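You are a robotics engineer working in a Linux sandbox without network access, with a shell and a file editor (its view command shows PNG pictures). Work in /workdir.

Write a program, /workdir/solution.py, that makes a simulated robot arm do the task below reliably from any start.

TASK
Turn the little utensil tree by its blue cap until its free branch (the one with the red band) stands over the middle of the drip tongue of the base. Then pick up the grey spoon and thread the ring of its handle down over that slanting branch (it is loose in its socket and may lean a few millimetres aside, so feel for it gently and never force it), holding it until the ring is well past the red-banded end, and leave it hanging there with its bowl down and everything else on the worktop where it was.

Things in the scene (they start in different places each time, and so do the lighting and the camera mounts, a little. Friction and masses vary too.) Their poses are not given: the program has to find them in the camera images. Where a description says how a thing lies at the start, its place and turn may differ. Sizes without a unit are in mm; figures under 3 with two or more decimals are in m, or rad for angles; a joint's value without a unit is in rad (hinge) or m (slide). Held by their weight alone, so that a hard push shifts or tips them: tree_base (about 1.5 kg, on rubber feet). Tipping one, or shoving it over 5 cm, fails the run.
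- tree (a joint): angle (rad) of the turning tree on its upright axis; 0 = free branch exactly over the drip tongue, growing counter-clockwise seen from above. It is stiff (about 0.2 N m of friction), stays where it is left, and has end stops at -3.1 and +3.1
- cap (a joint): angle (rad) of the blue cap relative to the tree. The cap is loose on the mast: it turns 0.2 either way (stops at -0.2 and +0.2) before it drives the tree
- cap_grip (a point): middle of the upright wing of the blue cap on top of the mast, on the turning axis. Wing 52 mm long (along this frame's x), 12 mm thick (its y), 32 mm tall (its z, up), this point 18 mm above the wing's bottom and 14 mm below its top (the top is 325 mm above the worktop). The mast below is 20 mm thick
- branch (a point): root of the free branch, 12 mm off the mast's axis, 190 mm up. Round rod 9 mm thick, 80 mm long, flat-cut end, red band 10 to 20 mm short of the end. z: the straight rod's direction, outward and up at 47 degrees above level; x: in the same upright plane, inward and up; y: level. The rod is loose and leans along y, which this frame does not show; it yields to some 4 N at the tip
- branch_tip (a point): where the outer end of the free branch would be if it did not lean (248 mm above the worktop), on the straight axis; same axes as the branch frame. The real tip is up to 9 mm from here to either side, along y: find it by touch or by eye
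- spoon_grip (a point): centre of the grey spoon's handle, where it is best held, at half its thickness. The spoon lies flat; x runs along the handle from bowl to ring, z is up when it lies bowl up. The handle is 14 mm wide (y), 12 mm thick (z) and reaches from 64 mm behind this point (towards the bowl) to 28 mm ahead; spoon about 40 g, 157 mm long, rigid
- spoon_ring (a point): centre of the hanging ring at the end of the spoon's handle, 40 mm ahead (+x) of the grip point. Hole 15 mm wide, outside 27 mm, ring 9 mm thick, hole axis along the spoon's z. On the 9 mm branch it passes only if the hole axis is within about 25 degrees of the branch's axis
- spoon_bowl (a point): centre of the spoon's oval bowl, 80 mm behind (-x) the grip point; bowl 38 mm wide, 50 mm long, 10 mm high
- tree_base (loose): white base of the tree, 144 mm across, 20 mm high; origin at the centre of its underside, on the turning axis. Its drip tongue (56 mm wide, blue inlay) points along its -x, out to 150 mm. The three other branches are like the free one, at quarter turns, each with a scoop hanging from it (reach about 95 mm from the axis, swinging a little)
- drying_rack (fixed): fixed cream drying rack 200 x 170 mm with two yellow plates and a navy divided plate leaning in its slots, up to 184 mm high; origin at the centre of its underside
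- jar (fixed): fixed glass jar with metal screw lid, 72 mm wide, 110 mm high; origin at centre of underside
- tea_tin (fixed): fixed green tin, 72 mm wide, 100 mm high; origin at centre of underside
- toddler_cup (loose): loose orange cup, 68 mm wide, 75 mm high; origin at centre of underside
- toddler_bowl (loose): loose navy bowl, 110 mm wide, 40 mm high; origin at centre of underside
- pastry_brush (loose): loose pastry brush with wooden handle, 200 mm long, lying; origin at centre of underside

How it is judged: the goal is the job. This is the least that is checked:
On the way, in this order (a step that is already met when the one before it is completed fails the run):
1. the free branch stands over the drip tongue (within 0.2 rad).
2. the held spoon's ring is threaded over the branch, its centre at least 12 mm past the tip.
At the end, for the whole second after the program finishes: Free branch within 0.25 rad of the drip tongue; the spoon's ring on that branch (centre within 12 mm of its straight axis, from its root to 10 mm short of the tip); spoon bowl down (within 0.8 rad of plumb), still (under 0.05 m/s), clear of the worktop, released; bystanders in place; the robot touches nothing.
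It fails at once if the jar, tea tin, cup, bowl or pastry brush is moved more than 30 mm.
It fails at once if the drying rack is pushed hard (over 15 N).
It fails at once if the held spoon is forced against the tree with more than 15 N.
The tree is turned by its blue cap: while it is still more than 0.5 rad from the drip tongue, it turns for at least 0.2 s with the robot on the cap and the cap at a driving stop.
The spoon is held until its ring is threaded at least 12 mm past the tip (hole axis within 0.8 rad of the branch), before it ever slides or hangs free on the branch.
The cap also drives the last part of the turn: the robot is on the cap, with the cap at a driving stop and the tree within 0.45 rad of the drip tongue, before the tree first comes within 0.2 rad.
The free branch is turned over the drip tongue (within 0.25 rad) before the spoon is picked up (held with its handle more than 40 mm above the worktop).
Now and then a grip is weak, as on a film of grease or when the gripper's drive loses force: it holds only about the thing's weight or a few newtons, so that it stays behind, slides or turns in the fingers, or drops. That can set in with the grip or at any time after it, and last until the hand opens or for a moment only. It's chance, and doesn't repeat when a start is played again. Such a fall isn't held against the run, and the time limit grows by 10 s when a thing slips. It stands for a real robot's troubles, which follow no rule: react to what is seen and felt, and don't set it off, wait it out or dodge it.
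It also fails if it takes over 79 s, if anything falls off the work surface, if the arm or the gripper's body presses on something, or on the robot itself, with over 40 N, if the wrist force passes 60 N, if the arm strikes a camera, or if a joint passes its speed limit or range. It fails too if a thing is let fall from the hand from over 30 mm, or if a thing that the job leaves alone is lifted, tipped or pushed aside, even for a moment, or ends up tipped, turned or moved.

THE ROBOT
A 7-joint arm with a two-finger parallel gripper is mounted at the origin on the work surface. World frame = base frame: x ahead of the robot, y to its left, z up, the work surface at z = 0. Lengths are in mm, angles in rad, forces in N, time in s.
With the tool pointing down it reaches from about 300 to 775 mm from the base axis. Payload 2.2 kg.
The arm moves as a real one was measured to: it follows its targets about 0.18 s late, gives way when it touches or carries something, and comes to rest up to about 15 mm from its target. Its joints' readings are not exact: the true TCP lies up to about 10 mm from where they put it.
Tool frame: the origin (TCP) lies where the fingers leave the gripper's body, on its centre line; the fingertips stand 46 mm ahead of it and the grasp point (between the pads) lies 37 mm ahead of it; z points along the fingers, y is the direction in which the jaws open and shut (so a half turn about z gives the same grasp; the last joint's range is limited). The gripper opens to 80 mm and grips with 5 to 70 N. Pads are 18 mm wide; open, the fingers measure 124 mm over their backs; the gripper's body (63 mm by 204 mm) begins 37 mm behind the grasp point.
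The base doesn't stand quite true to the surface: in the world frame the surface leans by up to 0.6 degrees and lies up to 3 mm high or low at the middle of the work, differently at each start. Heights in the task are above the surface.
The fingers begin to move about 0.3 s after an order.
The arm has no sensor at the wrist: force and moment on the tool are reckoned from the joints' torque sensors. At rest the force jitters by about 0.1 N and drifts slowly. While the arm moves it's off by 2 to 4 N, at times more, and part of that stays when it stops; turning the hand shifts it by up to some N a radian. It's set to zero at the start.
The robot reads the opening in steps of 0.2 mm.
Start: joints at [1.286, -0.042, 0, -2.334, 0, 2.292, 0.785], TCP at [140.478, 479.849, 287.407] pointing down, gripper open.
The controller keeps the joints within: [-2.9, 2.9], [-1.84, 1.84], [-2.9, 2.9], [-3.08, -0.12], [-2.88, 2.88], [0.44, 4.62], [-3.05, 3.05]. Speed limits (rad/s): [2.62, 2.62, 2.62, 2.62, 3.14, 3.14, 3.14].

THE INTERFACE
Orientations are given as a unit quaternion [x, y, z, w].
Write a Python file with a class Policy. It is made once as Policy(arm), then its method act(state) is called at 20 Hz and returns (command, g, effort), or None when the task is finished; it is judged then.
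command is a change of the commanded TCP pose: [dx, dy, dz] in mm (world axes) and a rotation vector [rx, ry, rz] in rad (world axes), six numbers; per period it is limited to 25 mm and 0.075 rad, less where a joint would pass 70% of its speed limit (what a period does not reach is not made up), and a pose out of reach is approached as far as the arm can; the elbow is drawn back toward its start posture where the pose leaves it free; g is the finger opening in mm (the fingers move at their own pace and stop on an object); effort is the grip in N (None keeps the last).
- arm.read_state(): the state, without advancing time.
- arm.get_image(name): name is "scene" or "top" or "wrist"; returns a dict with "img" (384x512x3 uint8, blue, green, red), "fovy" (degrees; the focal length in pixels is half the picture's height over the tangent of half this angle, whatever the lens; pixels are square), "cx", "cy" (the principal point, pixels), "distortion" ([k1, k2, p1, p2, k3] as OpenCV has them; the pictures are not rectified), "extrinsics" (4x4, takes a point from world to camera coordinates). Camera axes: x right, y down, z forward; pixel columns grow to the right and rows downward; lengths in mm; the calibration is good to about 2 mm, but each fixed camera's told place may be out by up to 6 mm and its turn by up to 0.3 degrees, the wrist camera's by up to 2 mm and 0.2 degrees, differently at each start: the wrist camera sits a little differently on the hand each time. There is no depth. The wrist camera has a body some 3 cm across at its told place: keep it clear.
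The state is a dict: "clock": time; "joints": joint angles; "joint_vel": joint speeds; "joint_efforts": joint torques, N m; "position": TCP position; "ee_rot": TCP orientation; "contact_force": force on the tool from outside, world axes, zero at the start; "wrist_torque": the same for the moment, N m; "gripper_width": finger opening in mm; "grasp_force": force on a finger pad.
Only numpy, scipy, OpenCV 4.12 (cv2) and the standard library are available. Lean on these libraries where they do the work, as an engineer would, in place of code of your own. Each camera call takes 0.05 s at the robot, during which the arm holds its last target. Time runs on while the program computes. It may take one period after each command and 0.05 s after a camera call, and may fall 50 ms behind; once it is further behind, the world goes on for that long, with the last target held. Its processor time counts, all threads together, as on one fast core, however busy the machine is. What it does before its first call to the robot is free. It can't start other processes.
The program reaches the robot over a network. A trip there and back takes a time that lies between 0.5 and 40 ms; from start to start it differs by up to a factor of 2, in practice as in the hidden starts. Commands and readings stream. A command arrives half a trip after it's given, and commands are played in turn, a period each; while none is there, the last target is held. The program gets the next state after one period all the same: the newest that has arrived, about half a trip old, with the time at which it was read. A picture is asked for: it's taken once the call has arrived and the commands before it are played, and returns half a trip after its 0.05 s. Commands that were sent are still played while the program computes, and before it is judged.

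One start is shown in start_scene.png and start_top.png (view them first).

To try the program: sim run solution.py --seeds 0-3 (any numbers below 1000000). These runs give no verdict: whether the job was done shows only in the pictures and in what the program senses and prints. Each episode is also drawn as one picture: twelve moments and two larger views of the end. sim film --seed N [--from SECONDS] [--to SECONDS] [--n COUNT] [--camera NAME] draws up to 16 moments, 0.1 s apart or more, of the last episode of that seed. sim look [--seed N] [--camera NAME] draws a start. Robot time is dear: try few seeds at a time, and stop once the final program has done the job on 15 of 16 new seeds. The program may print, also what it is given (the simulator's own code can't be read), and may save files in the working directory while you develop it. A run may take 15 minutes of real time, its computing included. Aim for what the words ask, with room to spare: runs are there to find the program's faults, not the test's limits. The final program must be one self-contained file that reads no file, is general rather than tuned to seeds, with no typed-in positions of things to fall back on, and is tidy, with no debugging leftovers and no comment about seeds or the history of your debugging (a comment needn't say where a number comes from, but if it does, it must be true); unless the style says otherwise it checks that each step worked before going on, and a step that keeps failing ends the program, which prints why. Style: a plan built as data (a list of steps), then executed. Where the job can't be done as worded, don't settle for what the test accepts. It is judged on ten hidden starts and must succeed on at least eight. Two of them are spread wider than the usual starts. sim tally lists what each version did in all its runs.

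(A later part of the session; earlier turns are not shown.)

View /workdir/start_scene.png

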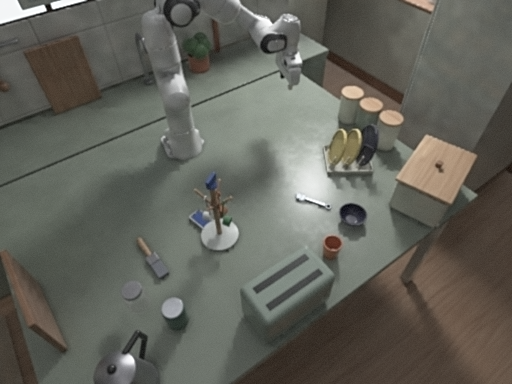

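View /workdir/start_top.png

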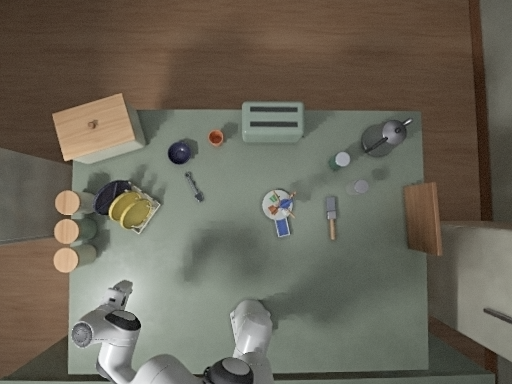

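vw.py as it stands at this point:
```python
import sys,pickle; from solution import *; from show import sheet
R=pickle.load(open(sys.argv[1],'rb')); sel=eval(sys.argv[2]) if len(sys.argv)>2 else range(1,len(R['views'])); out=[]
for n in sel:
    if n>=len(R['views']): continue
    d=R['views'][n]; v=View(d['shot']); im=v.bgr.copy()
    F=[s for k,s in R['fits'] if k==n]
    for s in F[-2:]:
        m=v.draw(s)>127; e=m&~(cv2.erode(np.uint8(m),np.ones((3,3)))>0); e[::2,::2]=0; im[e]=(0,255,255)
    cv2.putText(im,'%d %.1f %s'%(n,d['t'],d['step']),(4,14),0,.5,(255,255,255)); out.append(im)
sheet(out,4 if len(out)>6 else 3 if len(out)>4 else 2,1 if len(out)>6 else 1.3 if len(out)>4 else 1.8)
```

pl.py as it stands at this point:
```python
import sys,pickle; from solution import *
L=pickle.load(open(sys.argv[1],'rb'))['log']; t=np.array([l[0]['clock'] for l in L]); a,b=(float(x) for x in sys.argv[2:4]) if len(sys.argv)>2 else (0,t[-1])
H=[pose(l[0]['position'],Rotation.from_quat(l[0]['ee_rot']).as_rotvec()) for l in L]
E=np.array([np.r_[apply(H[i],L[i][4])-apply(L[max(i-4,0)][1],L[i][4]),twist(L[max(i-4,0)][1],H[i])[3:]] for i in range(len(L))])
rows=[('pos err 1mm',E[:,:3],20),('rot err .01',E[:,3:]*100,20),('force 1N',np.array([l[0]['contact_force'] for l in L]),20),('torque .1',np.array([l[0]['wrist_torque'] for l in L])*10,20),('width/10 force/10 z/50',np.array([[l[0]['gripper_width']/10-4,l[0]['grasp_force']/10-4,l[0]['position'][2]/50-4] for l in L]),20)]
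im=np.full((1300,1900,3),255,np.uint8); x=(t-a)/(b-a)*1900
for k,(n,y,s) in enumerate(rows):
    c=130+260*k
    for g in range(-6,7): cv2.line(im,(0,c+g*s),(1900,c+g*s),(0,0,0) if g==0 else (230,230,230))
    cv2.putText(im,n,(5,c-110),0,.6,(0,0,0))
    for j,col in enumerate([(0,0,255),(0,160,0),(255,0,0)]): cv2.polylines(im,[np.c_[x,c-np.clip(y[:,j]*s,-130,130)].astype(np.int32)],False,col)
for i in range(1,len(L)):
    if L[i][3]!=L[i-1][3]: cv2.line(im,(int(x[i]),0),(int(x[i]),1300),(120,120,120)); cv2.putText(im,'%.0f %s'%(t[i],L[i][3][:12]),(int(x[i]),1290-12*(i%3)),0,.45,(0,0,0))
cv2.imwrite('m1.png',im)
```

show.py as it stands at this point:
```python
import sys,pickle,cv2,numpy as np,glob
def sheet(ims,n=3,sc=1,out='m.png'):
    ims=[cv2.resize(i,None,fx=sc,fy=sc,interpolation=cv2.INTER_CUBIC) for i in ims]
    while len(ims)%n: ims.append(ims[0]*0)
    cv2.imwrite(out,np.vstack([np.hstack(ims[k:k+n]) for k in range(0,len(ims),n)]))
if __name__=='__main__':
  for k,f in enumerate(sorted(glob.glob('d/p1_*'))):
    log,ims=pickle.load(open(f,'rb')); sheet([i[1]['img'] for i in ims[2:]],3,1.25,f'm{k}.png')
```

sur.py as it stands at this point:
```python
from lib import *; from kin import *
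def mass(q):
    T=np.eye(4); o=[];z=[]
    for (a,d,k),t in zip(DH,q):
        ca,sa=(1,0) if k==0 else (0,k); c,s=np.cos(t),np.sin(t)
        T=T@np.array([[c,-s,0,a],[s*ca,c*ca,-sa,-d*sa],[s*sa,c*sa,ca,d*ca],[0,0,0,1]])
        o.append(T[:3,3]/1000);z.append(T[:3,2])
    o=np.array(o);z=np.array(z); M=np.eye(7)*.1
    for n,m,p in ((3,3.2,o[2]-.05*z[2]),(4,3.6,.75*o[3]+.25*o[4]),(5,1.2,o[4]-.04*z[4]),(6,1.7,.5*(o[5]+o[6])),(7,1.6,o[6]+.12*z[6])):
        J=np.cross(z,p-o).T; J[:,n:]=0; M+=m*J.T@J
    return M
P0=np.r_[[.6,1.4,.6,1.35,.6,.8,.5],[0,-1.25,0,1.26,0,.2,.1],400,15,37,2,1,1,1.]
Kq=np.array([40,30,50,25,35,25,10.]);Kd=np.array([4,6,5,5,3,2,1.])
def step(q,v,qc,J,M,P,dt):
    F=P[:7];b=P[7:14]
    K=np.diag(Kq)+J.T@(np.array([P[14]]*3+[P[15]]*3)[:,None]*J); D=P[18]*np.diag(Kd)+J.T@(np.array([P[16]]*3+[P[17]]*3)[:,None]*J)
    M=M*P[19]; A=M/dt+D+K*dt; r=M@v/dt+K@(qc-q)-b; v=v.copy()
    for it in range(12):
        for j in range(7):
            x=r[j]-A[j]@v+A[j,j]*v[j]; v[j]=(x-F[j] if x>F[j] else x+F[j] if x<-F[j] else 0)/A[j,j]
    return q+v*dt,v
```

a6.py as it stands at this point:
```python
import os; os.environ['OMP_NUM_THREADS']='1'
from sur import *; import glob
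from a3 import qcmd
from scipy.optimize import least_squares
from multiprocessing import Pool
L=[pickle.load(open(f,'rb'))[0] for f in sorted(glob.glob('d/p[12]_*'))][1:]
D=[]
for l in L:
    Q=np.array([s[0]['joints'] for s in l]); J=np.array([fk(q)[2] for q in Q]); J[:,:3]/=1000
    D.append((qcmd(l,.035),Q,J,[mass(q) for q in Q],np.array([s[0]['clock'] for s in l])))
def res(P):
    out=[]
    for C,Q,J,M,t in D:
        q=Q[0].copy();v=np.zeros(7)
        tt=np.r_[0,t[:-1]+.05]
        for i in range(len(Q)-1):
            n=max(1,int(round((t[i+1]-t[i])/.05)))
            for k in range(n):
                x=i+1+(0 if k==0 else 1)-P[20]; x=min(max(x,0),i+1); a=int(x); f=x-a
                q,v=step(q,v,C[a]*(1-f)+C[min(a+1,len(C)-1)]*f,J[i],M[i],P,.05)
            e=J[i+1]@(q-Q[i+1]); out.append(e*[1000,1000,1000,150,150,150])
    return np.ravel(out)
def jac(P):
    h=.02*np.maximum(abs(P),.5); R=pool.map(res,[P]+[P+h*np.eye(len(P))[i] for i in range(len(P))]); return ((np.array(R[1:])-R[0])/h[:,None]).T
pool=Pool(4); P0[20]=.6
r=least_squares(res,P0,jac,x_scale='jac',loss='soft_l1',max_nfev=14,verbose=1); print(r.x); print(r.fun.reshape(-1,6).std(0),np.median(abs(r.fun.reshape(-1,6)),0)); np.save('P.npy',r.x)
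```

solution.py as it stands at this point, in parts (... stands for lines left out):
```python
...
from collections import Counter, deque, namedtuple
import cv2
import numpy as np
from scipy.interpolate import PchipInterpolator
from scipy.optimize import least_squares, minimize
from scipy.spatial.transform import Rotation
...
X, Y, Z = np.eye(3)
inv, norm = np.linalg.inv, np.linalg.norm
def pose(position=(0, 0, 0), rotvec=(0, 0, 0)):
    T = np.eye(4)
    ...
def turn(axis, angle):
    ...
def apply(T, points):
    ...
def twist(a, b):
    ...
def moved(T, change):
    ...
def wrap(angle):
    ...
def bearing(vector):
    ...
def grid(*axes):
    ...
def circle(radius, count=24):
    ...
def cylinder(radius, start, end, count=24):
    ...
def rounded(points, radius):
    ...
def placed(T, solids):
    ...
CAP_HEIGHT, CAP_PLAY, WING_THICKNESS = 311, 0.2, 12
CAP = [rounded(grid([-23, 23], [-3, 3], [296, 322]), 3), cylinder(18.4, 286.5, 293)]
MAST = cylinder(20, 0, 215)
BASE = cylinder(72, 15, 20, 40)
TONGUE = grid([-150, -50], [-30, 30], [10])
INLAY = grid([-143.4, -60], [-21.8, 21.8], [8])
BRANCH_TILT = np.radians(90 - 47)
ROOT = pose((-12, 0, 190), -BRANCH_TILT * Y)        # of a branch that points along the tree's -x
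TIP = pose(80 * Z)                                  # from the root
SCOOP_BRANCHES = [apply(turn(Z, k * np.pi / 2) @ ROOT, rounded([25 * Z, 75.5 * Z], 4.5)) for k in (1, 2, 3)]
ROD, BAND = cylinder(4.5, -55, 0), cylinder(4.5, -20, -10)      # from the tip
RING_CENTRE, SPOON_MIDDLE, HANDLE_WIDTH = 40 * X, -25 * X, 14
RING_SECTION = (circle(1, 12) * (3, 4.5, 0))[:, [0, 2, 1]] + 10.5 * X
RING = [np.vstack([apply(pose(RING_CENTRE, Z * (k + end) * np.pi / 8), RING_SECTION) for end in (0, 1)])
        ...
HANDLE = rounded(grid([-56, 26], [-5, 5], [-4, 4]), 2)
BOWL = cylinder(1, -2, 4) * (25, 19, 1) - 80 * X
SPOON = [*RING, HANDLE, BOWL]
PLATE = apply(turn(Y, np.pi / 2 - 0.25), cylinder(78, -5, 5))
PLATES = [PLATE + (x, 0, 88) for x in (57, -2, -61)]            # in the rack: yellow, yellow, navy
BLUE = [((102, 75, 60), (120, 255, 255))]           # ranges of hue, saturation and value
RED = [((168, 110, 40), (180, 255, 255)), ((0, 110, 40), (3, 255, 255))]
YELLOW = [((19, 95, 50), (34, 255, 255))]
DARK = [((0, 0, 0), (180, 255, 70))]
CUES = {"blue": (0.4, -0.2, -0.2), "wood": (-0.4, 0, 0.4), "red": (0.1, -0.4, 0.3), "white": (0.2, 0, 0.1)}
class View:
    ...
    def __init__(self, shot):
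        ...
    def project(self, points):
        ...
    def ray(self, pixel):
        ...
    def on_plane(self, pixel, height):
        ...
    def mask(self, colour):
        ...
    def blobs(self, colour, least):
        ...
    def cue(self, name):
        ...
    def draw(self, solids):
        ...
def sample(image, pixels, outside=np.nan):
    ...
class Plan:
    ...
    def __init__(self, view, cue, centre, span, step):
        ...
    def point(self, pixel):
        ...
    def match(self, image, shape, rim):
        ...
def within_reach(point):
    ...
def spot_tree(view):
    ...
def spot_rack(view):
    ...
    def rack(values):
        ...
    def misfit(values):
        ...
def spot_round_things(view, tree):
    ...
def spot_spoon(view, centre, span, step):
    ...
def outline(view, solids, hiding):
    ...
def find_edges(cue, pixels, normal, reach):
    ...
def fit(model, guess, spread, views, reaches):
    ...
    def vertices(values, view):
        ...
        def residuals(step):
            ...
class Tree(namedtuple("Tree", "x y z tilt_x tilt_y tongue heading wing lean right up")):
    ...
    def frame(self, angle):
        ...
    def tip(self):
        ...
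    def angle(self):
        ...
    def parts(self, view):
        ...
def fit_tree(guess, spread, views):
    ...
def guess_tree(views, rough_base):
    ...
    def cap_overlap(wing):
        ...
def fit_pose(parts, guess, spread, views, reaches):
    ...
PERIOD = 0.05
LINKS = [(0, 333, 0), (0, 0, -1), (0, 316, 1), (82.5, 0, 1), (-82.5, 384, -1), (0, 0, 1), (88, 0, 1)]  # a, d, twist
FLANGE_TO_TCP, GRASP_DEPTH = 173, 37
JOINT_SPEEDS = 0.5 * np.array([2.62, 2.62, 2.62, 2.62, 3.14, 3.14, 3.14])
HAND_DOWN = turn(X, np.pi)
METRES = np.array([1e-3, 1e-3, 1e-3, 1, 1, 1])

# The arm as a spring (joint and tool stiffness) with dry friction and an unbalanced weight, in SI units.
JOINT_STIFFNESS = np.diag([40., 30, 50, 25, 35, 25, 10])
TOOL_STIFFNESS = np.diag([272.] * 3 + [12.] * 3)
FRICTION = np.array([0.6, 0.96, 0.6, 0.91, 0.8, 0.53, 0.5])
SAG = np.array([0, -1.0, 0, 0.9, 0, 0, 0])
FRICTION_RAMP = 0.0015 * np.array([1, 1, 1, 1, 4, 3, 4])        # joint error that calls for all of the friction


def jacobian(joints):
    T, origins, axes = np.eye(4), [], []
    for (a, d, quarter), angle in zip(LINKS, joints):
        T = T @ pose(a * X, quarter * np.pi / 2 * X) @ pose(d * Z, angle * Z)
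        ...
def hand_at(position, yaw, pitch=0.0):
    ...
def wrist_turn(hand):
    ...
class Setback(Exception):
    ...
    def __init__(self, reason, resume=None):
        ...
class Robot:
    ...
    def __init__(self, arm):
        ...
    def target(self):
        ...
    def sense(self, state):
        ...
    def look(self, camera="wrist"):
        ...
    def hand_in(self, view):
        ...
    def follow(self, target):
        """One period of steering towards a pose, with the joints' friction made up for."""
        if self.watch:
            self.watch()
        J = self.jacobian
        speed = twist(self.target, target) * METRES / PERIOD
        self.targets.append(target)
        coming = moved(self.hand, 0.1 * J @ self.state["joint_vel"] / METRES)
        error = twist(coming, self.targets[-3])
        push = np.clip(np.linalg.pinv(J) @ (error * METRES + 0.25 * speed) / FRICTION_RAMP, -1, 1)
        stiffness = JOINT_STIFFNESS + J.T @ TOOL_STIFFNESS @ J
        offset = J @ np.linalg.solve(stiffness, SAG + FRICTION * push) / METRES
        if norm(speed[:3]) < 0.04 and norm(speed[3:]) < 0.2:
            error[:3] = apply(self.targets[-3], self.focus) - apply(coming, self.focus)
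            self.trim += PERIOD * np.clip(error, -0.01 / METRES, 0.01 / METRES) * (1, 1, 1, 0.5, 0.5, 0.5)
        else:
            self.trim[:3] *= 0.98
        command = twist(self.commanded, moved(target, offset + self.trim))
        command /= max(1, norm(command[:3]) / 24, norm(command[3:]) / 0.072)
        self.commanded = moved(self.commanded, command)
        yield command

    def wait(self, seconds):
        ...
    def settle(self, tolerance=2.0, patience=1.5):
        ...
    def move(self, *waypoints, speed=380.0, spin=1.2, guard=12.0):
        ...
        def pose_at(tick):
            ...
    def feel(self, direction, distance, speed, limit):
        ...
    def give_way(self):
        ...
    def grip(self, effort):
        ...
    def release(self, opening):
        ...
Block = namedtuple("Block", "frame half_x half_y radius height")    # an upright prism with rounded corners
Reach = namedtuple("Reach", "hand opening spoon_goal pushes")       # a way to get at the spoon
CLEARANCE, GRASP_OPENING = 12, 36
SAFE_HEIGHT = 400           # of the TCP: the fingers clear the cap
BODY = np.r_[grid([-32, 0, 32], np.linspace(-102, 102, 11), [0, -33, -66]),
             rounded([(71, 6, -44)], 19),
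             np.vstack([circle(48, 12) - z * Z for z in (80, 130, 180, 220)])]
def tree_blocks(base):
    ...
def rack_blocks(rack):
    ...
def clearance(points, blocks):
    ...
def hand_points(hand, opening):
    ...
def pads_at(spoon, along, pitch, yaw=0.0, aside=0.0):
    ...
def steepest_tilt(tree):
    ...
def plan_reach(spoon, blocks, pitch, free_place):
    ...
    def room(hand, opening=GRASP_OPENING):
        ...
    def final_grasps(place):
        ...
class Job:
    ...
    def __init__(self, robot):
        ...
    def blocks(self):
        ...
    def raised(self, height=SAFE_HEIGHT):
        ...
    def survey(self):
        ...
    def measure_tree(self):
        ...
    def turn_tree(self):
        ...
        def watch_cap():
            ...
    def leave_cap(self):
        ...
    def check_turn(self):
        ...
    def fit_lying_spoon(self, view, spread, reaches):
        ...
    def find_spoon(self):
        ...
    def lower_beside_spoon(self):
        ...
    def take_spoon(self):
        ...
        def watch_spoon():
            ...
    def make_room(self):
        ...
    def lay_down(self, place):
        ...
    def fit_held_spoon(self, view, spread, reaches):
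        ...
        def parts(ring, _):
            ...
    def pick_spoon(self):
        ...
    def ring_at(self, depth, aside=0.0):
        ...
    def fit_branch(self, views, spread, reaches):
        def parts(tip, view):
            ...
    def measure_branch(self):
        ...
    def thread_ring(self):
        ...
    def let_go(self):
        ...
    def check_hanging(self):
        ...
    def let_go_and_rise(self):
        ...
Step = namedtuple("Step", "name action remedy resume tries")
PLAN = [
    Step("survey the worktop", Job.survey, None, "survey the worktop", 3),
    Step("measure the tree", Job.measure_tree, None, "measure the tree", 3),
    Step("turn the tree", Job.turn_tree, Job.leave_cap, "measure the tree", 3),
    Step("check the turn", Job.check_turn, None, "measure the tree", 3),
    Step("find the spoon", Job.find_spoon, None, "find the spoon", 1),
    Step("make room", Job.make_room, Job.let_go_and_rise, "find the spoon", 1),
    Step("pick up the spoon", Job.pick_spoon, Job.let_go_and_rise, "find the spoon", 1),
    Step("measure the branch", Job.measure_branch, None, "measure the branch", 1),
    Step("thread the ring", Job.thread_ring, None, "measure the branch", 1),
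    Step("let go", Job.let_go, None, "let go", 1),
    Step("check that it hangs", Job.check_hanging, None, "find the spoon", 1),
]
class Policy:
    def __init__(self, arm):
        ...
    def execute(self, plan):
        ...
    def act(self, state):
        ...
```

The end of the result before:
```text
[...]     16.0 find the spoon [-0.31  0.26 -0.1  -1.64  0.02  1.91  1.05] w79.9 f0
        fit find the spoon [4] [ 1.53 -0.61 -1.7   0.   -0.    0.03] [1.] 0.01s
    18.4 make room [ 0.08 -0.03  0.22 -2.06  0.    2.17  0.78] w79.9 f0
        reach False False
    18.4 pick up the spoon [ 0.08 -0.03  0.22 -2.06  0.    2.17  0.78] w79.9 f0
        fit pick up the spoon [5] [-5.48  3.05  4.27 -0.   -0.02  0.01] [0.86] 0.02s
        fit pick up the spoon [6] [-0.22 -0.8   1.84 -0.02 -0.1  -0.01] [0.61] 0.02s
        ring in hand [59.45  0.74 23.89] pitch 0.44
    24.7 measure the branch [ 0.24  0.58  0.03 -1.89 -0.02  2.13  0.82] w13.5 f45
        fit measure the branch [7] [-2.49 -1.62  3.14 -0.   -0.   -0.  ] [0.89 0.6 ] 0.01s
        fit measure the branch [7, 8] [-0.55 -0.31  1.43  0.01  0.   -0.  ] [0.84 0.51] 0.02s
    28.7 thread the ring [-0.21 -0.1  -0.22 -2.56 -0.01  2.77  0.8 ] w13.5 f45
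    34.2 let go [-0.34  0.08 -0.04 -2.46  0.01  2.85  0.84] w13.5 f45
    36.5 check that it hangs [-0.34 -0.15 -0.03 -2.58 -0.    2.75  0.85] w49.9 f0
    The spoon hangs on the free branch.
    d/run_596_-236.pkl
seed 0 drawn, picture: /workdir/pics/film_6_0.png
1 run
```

```bash
cd /workdir; python3 vw.py d/run_596_-236.pkl "range(3,19)"; python3 pl.py d/run_596_-236.pkl
```

View /workdir/m.png

View /workdir/m1.png

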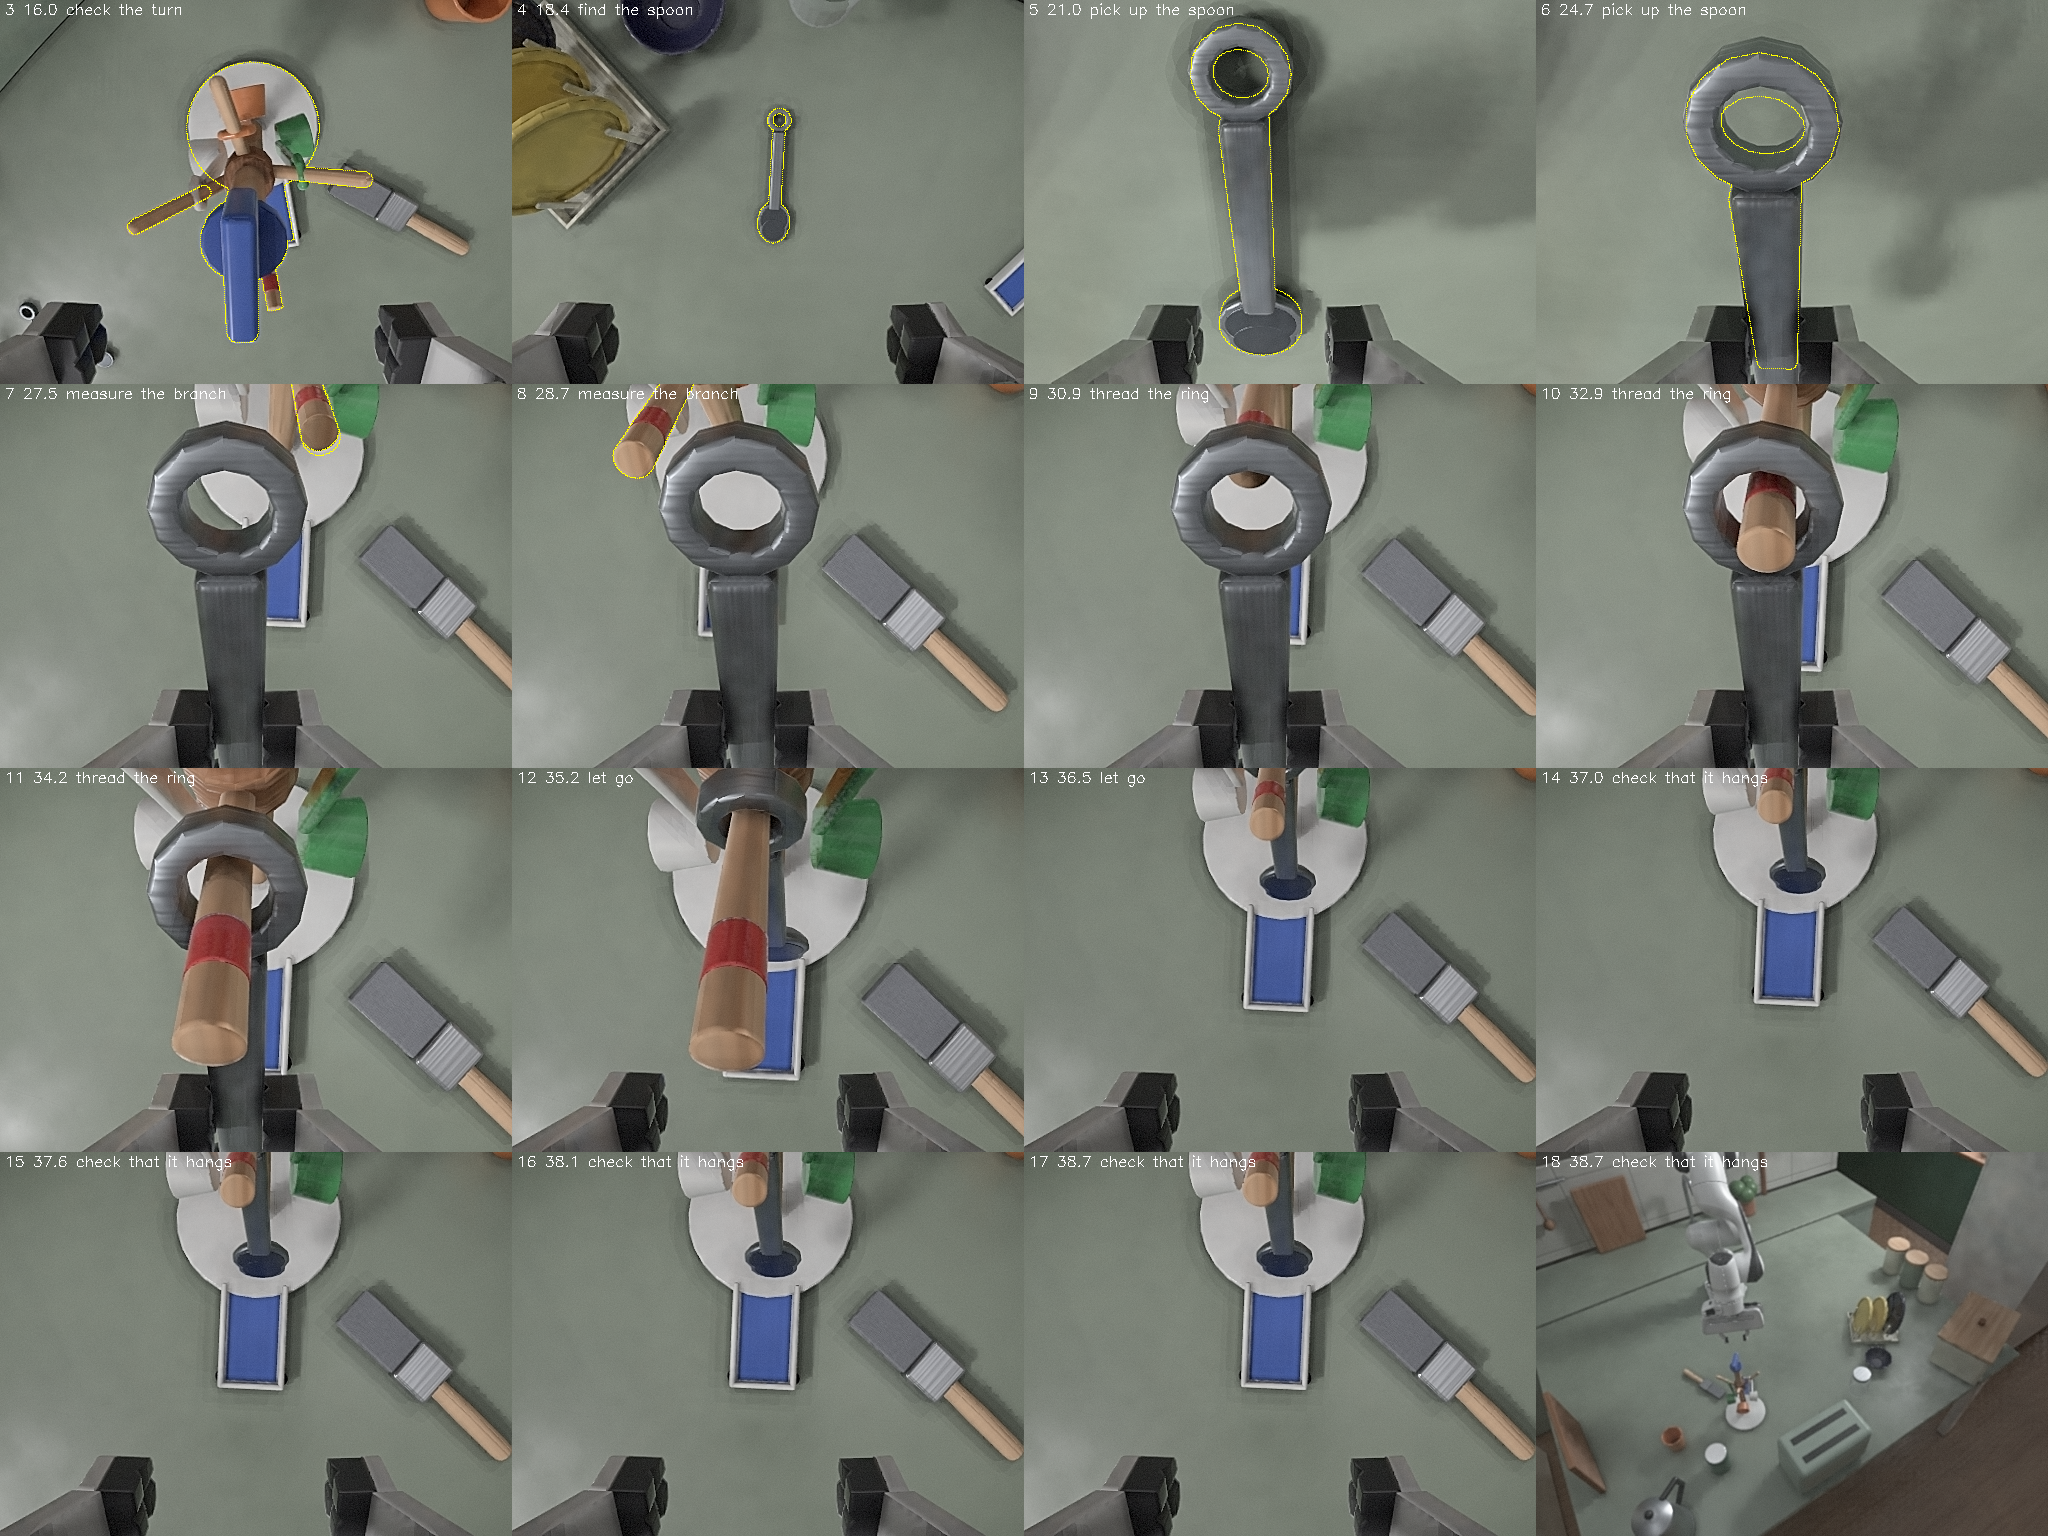

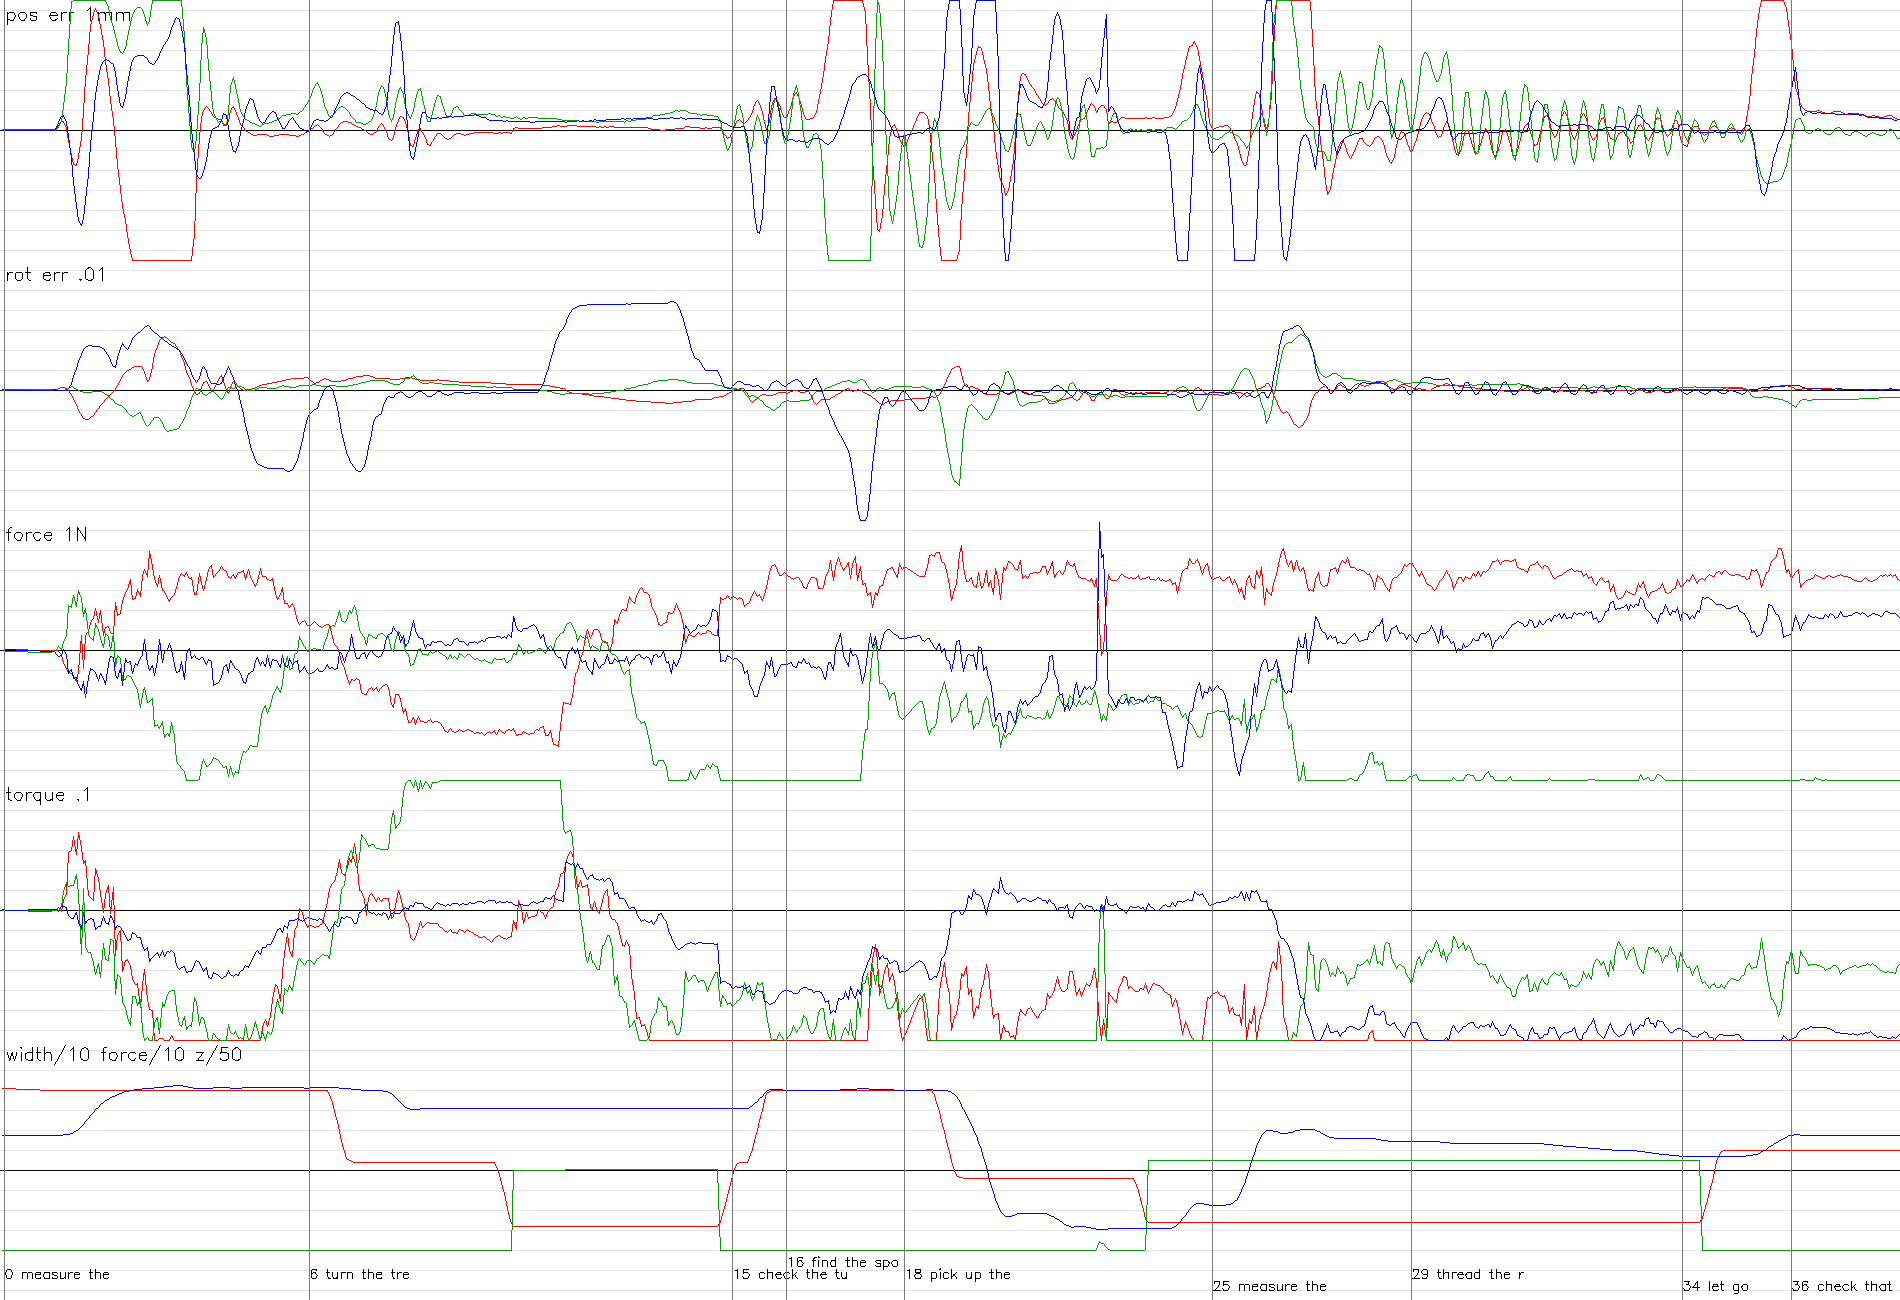

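```bash
cd /workdir; cat > a12.py <<'E'
from solution import *; import pickle,sys; from show import sheet
np.set_printoptions(precision=3,suppress=True,linewidth=170)
R=pickle.load(open('d/run_596_-236.pkl','rb')); out=[]
def ring(ri,ro,h,c):
    sec=np.array([(r+sr*c*np.cos(a),0,s*(h-c+c*np.sin(a))) for r,sr in ((ri+c,-1),(ro-c,1)) for s in (-1,1) for a in (0,.785,1.57)])
    return [np.vstack([apply(turn(Z,(k+e)*np.pi/6),sec) for e in (0,1)]) for k in range(12)]
d=R['views'][6]; v=View(d['shot']); hand=v.camera@inv(d['mount']); g=hand@d['held']@pose(RING_CENTRE)
d5=R['views'][5]; v5=View(d5['shot']); g5=d5['spoon']@pose((-5.5,3,4.3))@pose(RING_CENTRE)
def model(p,w):
    T=g@pose(p[:3],p[3:6]) if w is v else g5@pose(p[11:14],p[14:17])
    return [('grey',placed(T,ring(p[6],p[7],p[8],p[9])+[rounded(grid([-96,-14],[-p[10],p[10]],[-4,4]),2)]+([] if w is v else [BOWL-RING_CENTRE])),[])]
p,q=fit(model,[0]*6+[7.7,13.8,4.5,1.5,5]+[0]*6,[4,2,3,.03,.03,.03,.5,.5,.1,1,.1,4,4,4,.01,.01,.05],[v,v5],(30,20,10,5,4,4,4)); print(p,q)
for w in (v,v5):
    im=cv2.resize(w.bgr,None,fx=3,fy=3,interpolation=cv2.INTER_CUBIC); m=cv2.resize(w.draw(model(p,w)[0][1]),None,fx=3,fy=3)>127; im[m&~(cv2.erode(np.uint8(m),np.ones((3,3)))>0)]=(0,255,255); out.append(im[:,400:1100])
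w=View(R['views'][9]['shot']); out.append(cv2.resize(cv2.cvtColor(np.uint8(np.clip(128+w.cue('grey')*5,0,255)),8),None,fx=3,fy=3)[:,400:1100])
sheet(out,3,.9)
E
python3 a12.py
```

View /workdir/m.png

```text
[-1.6   -0.549 -0.408 -0.012  0.001 -0.     8.595 14.286  4.457  4.295  5.001 -1.284  0.539 -1.135 -0.004 -0.01   0.007] [0.849]
```

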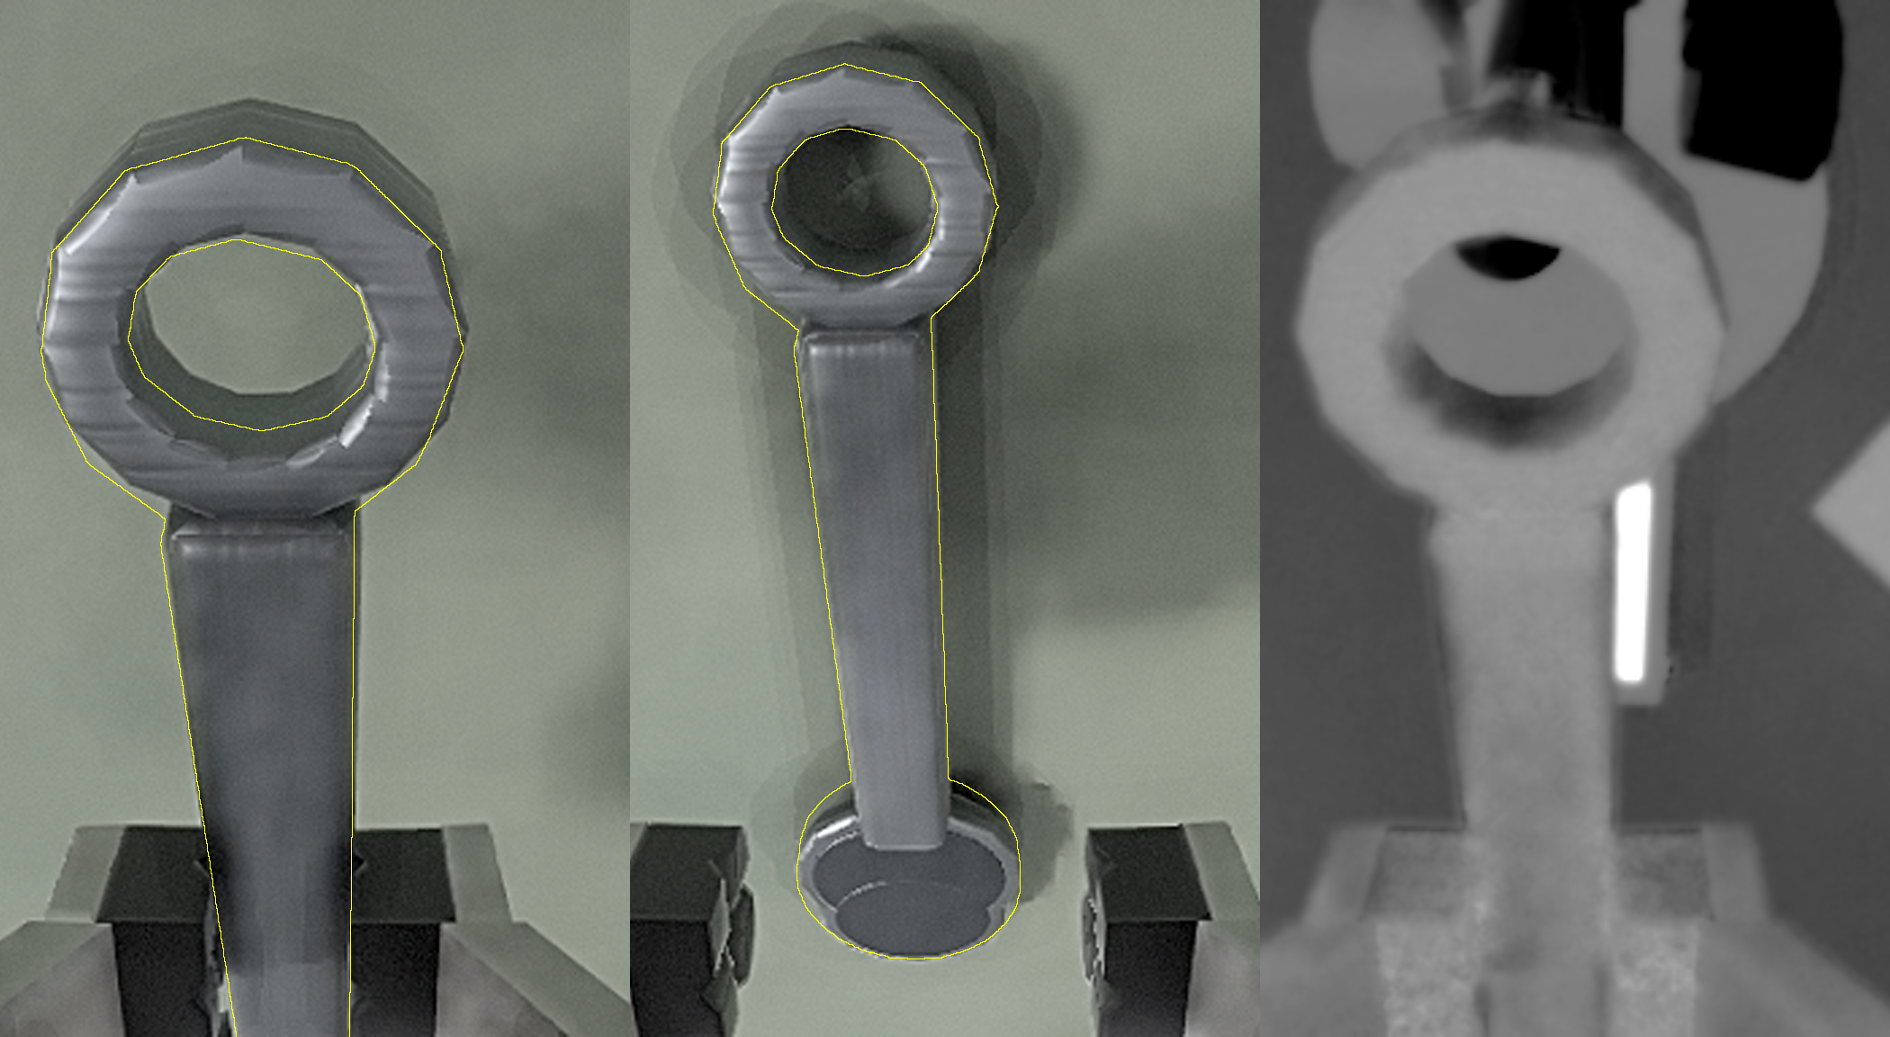

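```bash
cd /workdir; cat > a12.py <<'E'
from solution import *; import solution,pickle,sys; from show import sheet
np.set_printoptions(precision=3,suppress=True,linewidth=170)
CUES['dark']=(-.1,-.2,-.1)
R=pickle.load(open('d/run_596_-236.pkl','rb')); out=[]
def ring(ri,ro,z0,z1,n=12):
    sec=grid([ri,ro],[0],[z0,z1])
    return [np.vstack([apply(turn(Z,(k+e)*2*np.pi/n),sec) for e in (0,1)]) for k in range(n)]
d=R['views'][6]; v=View(d['shot']); hand=v.camera@inv(d['mount']); g=hand@d['held']@pose(RING_CENTRE)
def model(p,w):
    T=g@pose(p[:3],p[3:6]); h=rounded(grid([-60,-14],[-5,5],[-4,4]),2); h2=grid([-60,-13],[-p[11],p[11]],[5.5])
    return [('dark',placed(T,ring(p[6],p[7],-p[8],p[8])+[h]),[]),('grey',placed(T,ring(p[9],p[10],4,4.01)+[h2]),[])]
for pri in (.001,.4):
  p,q=fit(model,[-1,-.5,0,0,0,0]+[7.65,13.75,4.2,8.3,13.5,6.5],[4,2,3,.02,.03,.03,pri,pri,.5,1,1,1],[v],(20,10,5,4,4,4)); print(p,q, apply(inv(hand)@g@pose(p[:3],p[3:6]),[0,0,0]))
  for k in (0,1):
    w=v;im=cv2.resize(w.bgr,None,fx=3,fy=3,interpolation=cv2.INTER_CUBIC); m=cv2.resize(w.draw(model(p,w)[k][1]),None,fx=3,fy=3)>127; im[m&~(cv2.erode(np.uint8(m),np.ones((3,3)))>0)]=(0,255,255); out.append(im[50:1000,420:980])
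print(apply(d['held'],RING_CENTRE))
sheet(out,4,.85)
E
python3 a12.py
```

View /workdir/m.png

```text
[ 0.953 -1.066  0.779  0.002  0.029 -0.002  7.65  13.75   3.475  8.082 13.284  6.276] [0.926 0.843] [60.922  0.996 24.487]
[ 0.987 -1.091  0.829  0.     0.02  -0.003  7.925 13.642  3.869  8.113 13.31   6.305] [0.925 0.833] [60.938  1.02  24.429]
[60.289 -0.07  25.543]
```

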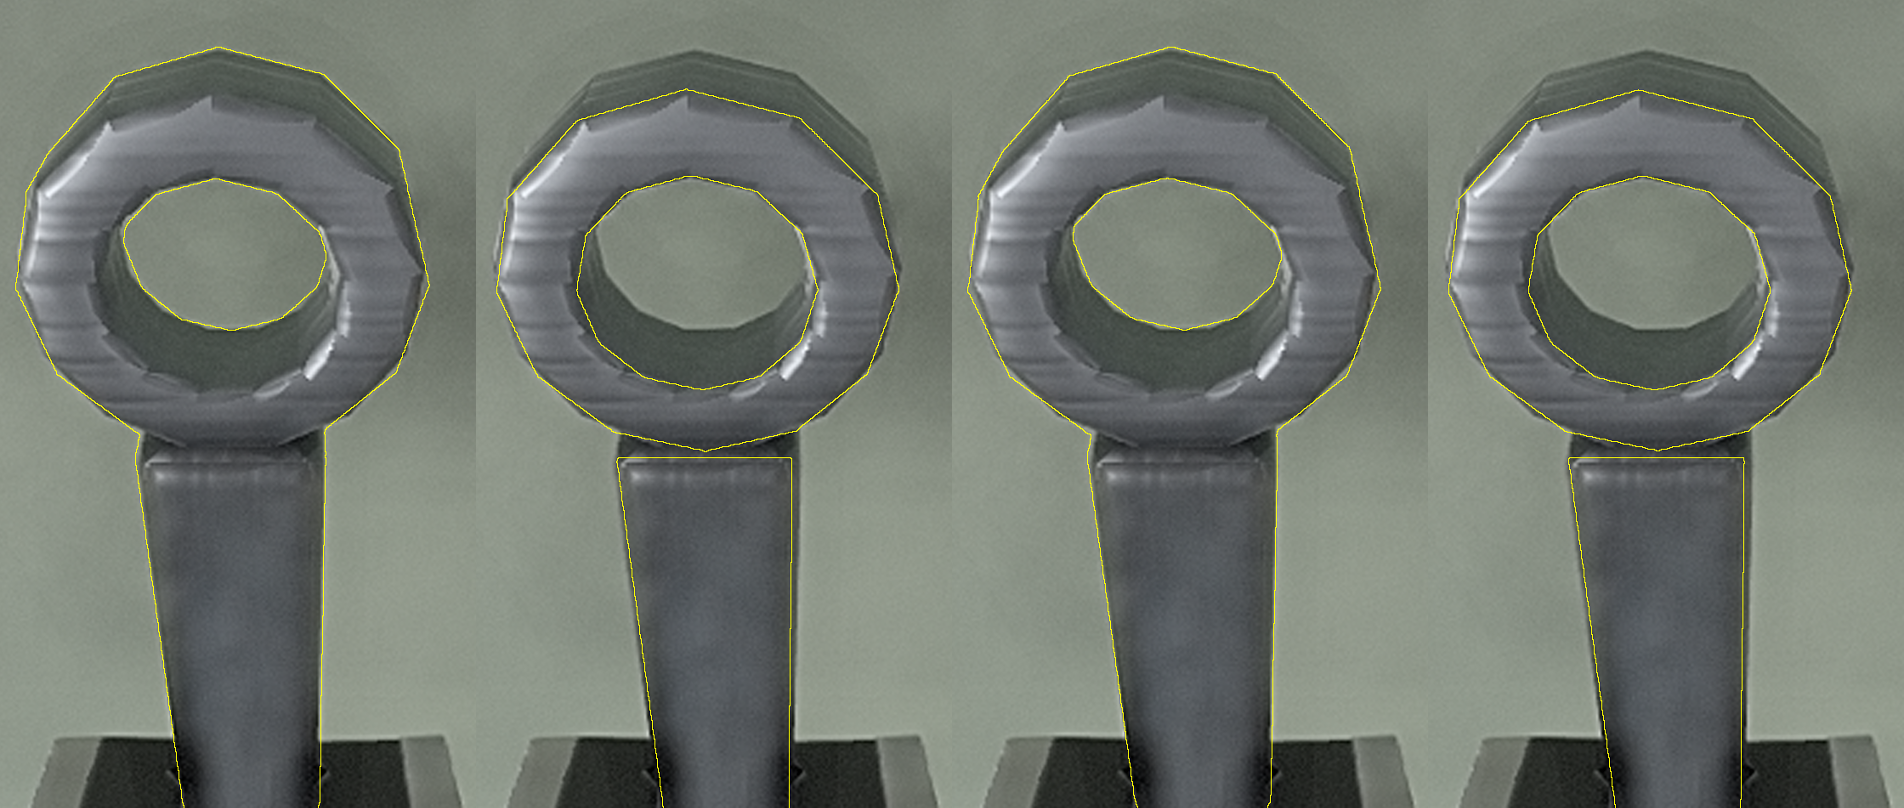

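```bash
cd /workdir; python3 - <<'E'
s=open('solution.py').read()
s=s.replace("0.1 * J @ self.state","LOOK_AHEAD * J @ self.state").replace("FRICTION_RAMP = ","LOOK_AHEAD = 0.1\nFRICTION_RAMP = ")
open('solution.py','w').write(s)
E
cat > a13.py <<'E'
import os; os.environ['OMP_NUM_THREADS']='1'
import solution as S, numpy as np, pickle,glob
from sur import step,mass,fk,Rot; from multiprocessing import Pool
P=np.load('P.npy'); P[7]=P[9]=0
shot=pickle.load(open(sorted(glob.glob('d/start_*'))[0],'rb'))['wrist']
LO=np.array([-2.9,-1.84,-2.9,-3.08,-2.88,.44,-3.05]);HI=np.array([2.9,1.84,2.9,-.12,2.88,4.62,3.05])
class Arm:
    def __init__(s,q,P=P,delay=1.9,seed=0): s.q=q.copy(); s.v=np.zeros(7); s.qc=q.copy(); s.h=[q.copy()]*5; s.P=P; s.d=delay; s.rng=np.random.default_rng(seed); s.t=0
    def get_image(s,n): return shot
    def read_state(s):
        p,R,J=fk(s.q); return dict(clock=s.t,position=p,ee_rot=R.as_quat(),joints=s.q,joint_vel=s.v+s.rng.normal(size=7)*.002,gripper_width=80,contact_force=np.zeros(3))
    def go(s,c):
        p,R,_=fk(s.qc); p=p+c[:3]; R=Rot.from_rotvec(c[3:])*R; s.t+=.05
        for it in range(2):
            pp,RR,J=fk(s.qc); J[:3]/=1000; Ji=np.linalg.pinv(J)
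            s.qc=s.qc+Ji@np.r_[(p-pp)/1000,(R*RR.inv()).as_rotvec()]+(np.eye(7)-Ji@J)[:,2]*(-s.qc[2])*.035*(it==0)
        s.h.append(s.qc); J=fk(s.q)[2]; J[:3]/=1000; a=int(s.d); f=s.d-a
        s.q,s.v=step(s.q,s.v,(1-f)*s.h[-1-a]+f*s.h[-2-a],J,mass(s.q),s.P,.05)
def run(A,r,g,cb=None):
    for c in g:
        A.go(c); r.sense(A.read_state())
        if cb: cb()
def trial(a):
    (f13,fo,r13,ro,la),seed=a; rng=np.random.default_rng(seed)
    S.FRICTION=np.array([.6*f13,.96*fo,.6*f13,.91*fo,.8*fo,.53*fo,.5*fo]); S.FRICTION_RAMP=np.array([r13,ro,r13,ro,4*ro,3*ro,4*ro])/1000; S.LOOK_AHEAD=la
    q=np.array([rng.uniform(-.4,.4),rng.uniform(-.3,.4),rng.uniform(-.25,.25),rng.uniform(-2.7,-1.9),rng.uniform(-.4,.4),0,.8]); q[5]=min(2.95,q[1]-q[3]+rng.uniform(-.3,.4))
    Pt=P.copy(); Pt[:7]*=rng.uniform(.85,1.15,7); A=Arm(q,Pt,rng.uniform(1.6,2.4),seed); r=S.Robot(A); out=[]; r.focus=np.array([60,0,24.])
    err=lambda:S.apply(r.hand,r.focus)-S.apply(r.target,r.focus)
    for d in (150,50,25):
        u=rng.normal(size=3);u*=d/np.linalg.norm(u); u[0]=abs(u[0])*.3
        run(A,r,r.move(S.pose(u)@r.target,speed=min(300,d*3))); t=A.t; run(A,r,r.settle(1 if d<100 else 3)); out+=[A.t-t,np.linalg.norm(err())]
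    u=np.array([.68*np.cos(q[0]),.68*np.sin(q[0]),-.73]); E=[]
    run(A,r,r.feel(u,30,15,3),lambda:E.append(np.linalg.norm(np.cross(err(),u))))
    return out+[np.mean(E[10:]),max(E[10:])]
if __name__=='__main__':
  pool=Pool(4)
  for c in [(1,1,1.5,1.5,.1),(.6,1,1.5,1.5,.1),(1,1,3,1.5,.1),(1,1,5,1.5,.1),(.6,1,3,1.5,.1),(.6,1,3,1.5,.15),(1,1,4,1.5,.15),(1,1,4,2,.15),(1,1,6,2,.15),(1,1,6,2,.2),(1,1,8,2,.15),(.3,1,2,2,.15),(.6,1,5,2,.15),(1,1,6,3,.15),(1,.9,6,1.5,.15)]:
    r=np.array(pool.map(trial,[(c,s) for s in range(32)])); print(c,np.round(r.mean(0),2),np.round(r.max(0),2))
E
time python3 a13.py
```

```text
(1, 1, 1.5, 1.5, 0.1) [0.43 1.72 0.87 0.9  0.67 0.85 0.54 1.16] [0.7  2.89 1.5  1.42 1.5  1.54 1.15 2.4 ]
(0.6, 1, 1.5, 1.5, 0.1) [0.41 1.75 0.73 0.85 0.61 0.74 0.42 0.84] [0.7  2.92 1.5  1.5  1.5  1.14 0.73 1.36]
(1, 1, 3, 1.5, 0.1) [0.42 1.67 0.79 0.85 0.64 0.8  0.43 0.91] [0.65 2.89 1.5  1.26 1.5  1.14 0.9  1.53]
(1, 1, 5, 1.5, 0.1) [0.4  1.8  0.72 0.82 0.53 0.76 0.39 0.79] [0.65 2.9  1.5  1.62 1.5  1.56 0.98 1.6 ]
(0.6, 1, 3, 1.5, 0.1) [0.4  1.78 0.71 0.89 0.55 0.75 0.38 0.77] [0.7  2.92 1.5  1.67 1.5  1.66 0.95 1.43]
(0.6, 1, 3, 1.5, 0.15) [0.4  1.98 0.92 0.93 0.59 0.81 0.37 0.7 ] [0.7  2.99 1.5  1.71 1.5  1.54 0.79 1.31]
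(1, 1, 4, 1.5, 0.15) [0.38 2.   0.89 0.88 0.61 0.8  0.38 0.76] [0.65 2.92 1.5  1.79 1.5  1.28 0.77 1.33]
(1, 1, 4, 2, 0.15) [0.39 1.98 0.89 0.97 0.67 0.87 0.41 0.77] [0.65 2.94 1.5  1.97 1.5  1.37 0.85 1.39]
(1, 1, 6, 2, 0.15) [0.38 2.01 1.01 1.   0.7  0.83 0.4  0.74] [0.65 2.98 1.5  2.15 1.5  1.51 0.94 1.31]
(1, 1, 6, 2, 0.2) [0.45 2.28 1.2  1.07 0.89 0.92 0.41 0.8 ] [0.8  2.95 1.5  1.99 1.5  1.6  1.08 1.6 ]
(1, 1, 8, 2, 0.15) [0.39 2.   1.01 1.01 0.73 0.86 0.41 0.78] [0.7  2.88 1.5  2.27 1.5  1.5  0.97 1.42]
(0.3, 1, 2, 2, 0.15) [0.39 2.1  0.96 1.   0.68 0.87 0.41 0.81] [0.7  2.97 1.5  1.84 1.5  1.7  0.93 1.51]
(0.6, 1, 5, 2, 0.15) [0.4  2.01 1.02 1.03 0.73 0.89 0.39 0.78] [0.7  2.99 1.5  2.12 1.5  1.55 0.93 1.47]
(1, 1, 6, 3, 0.15) [0.38 1.99 1.11 1.11 1.07 0.94 0.46 0.89] [0.7  2.98 1.5  2.3  1.5  1.63 1.04 1.69]
(1, 0.9, 6, 1.5, 0.15) [0.4  2.13 0.98 1.02 0.72 0.88 0.41 0.79] [0.75 2.96 1.5  1.98 1.5  1.48 0.89 1.74]

real	0m24.599s
user	1m33.269s
sys	0m0.167s
```

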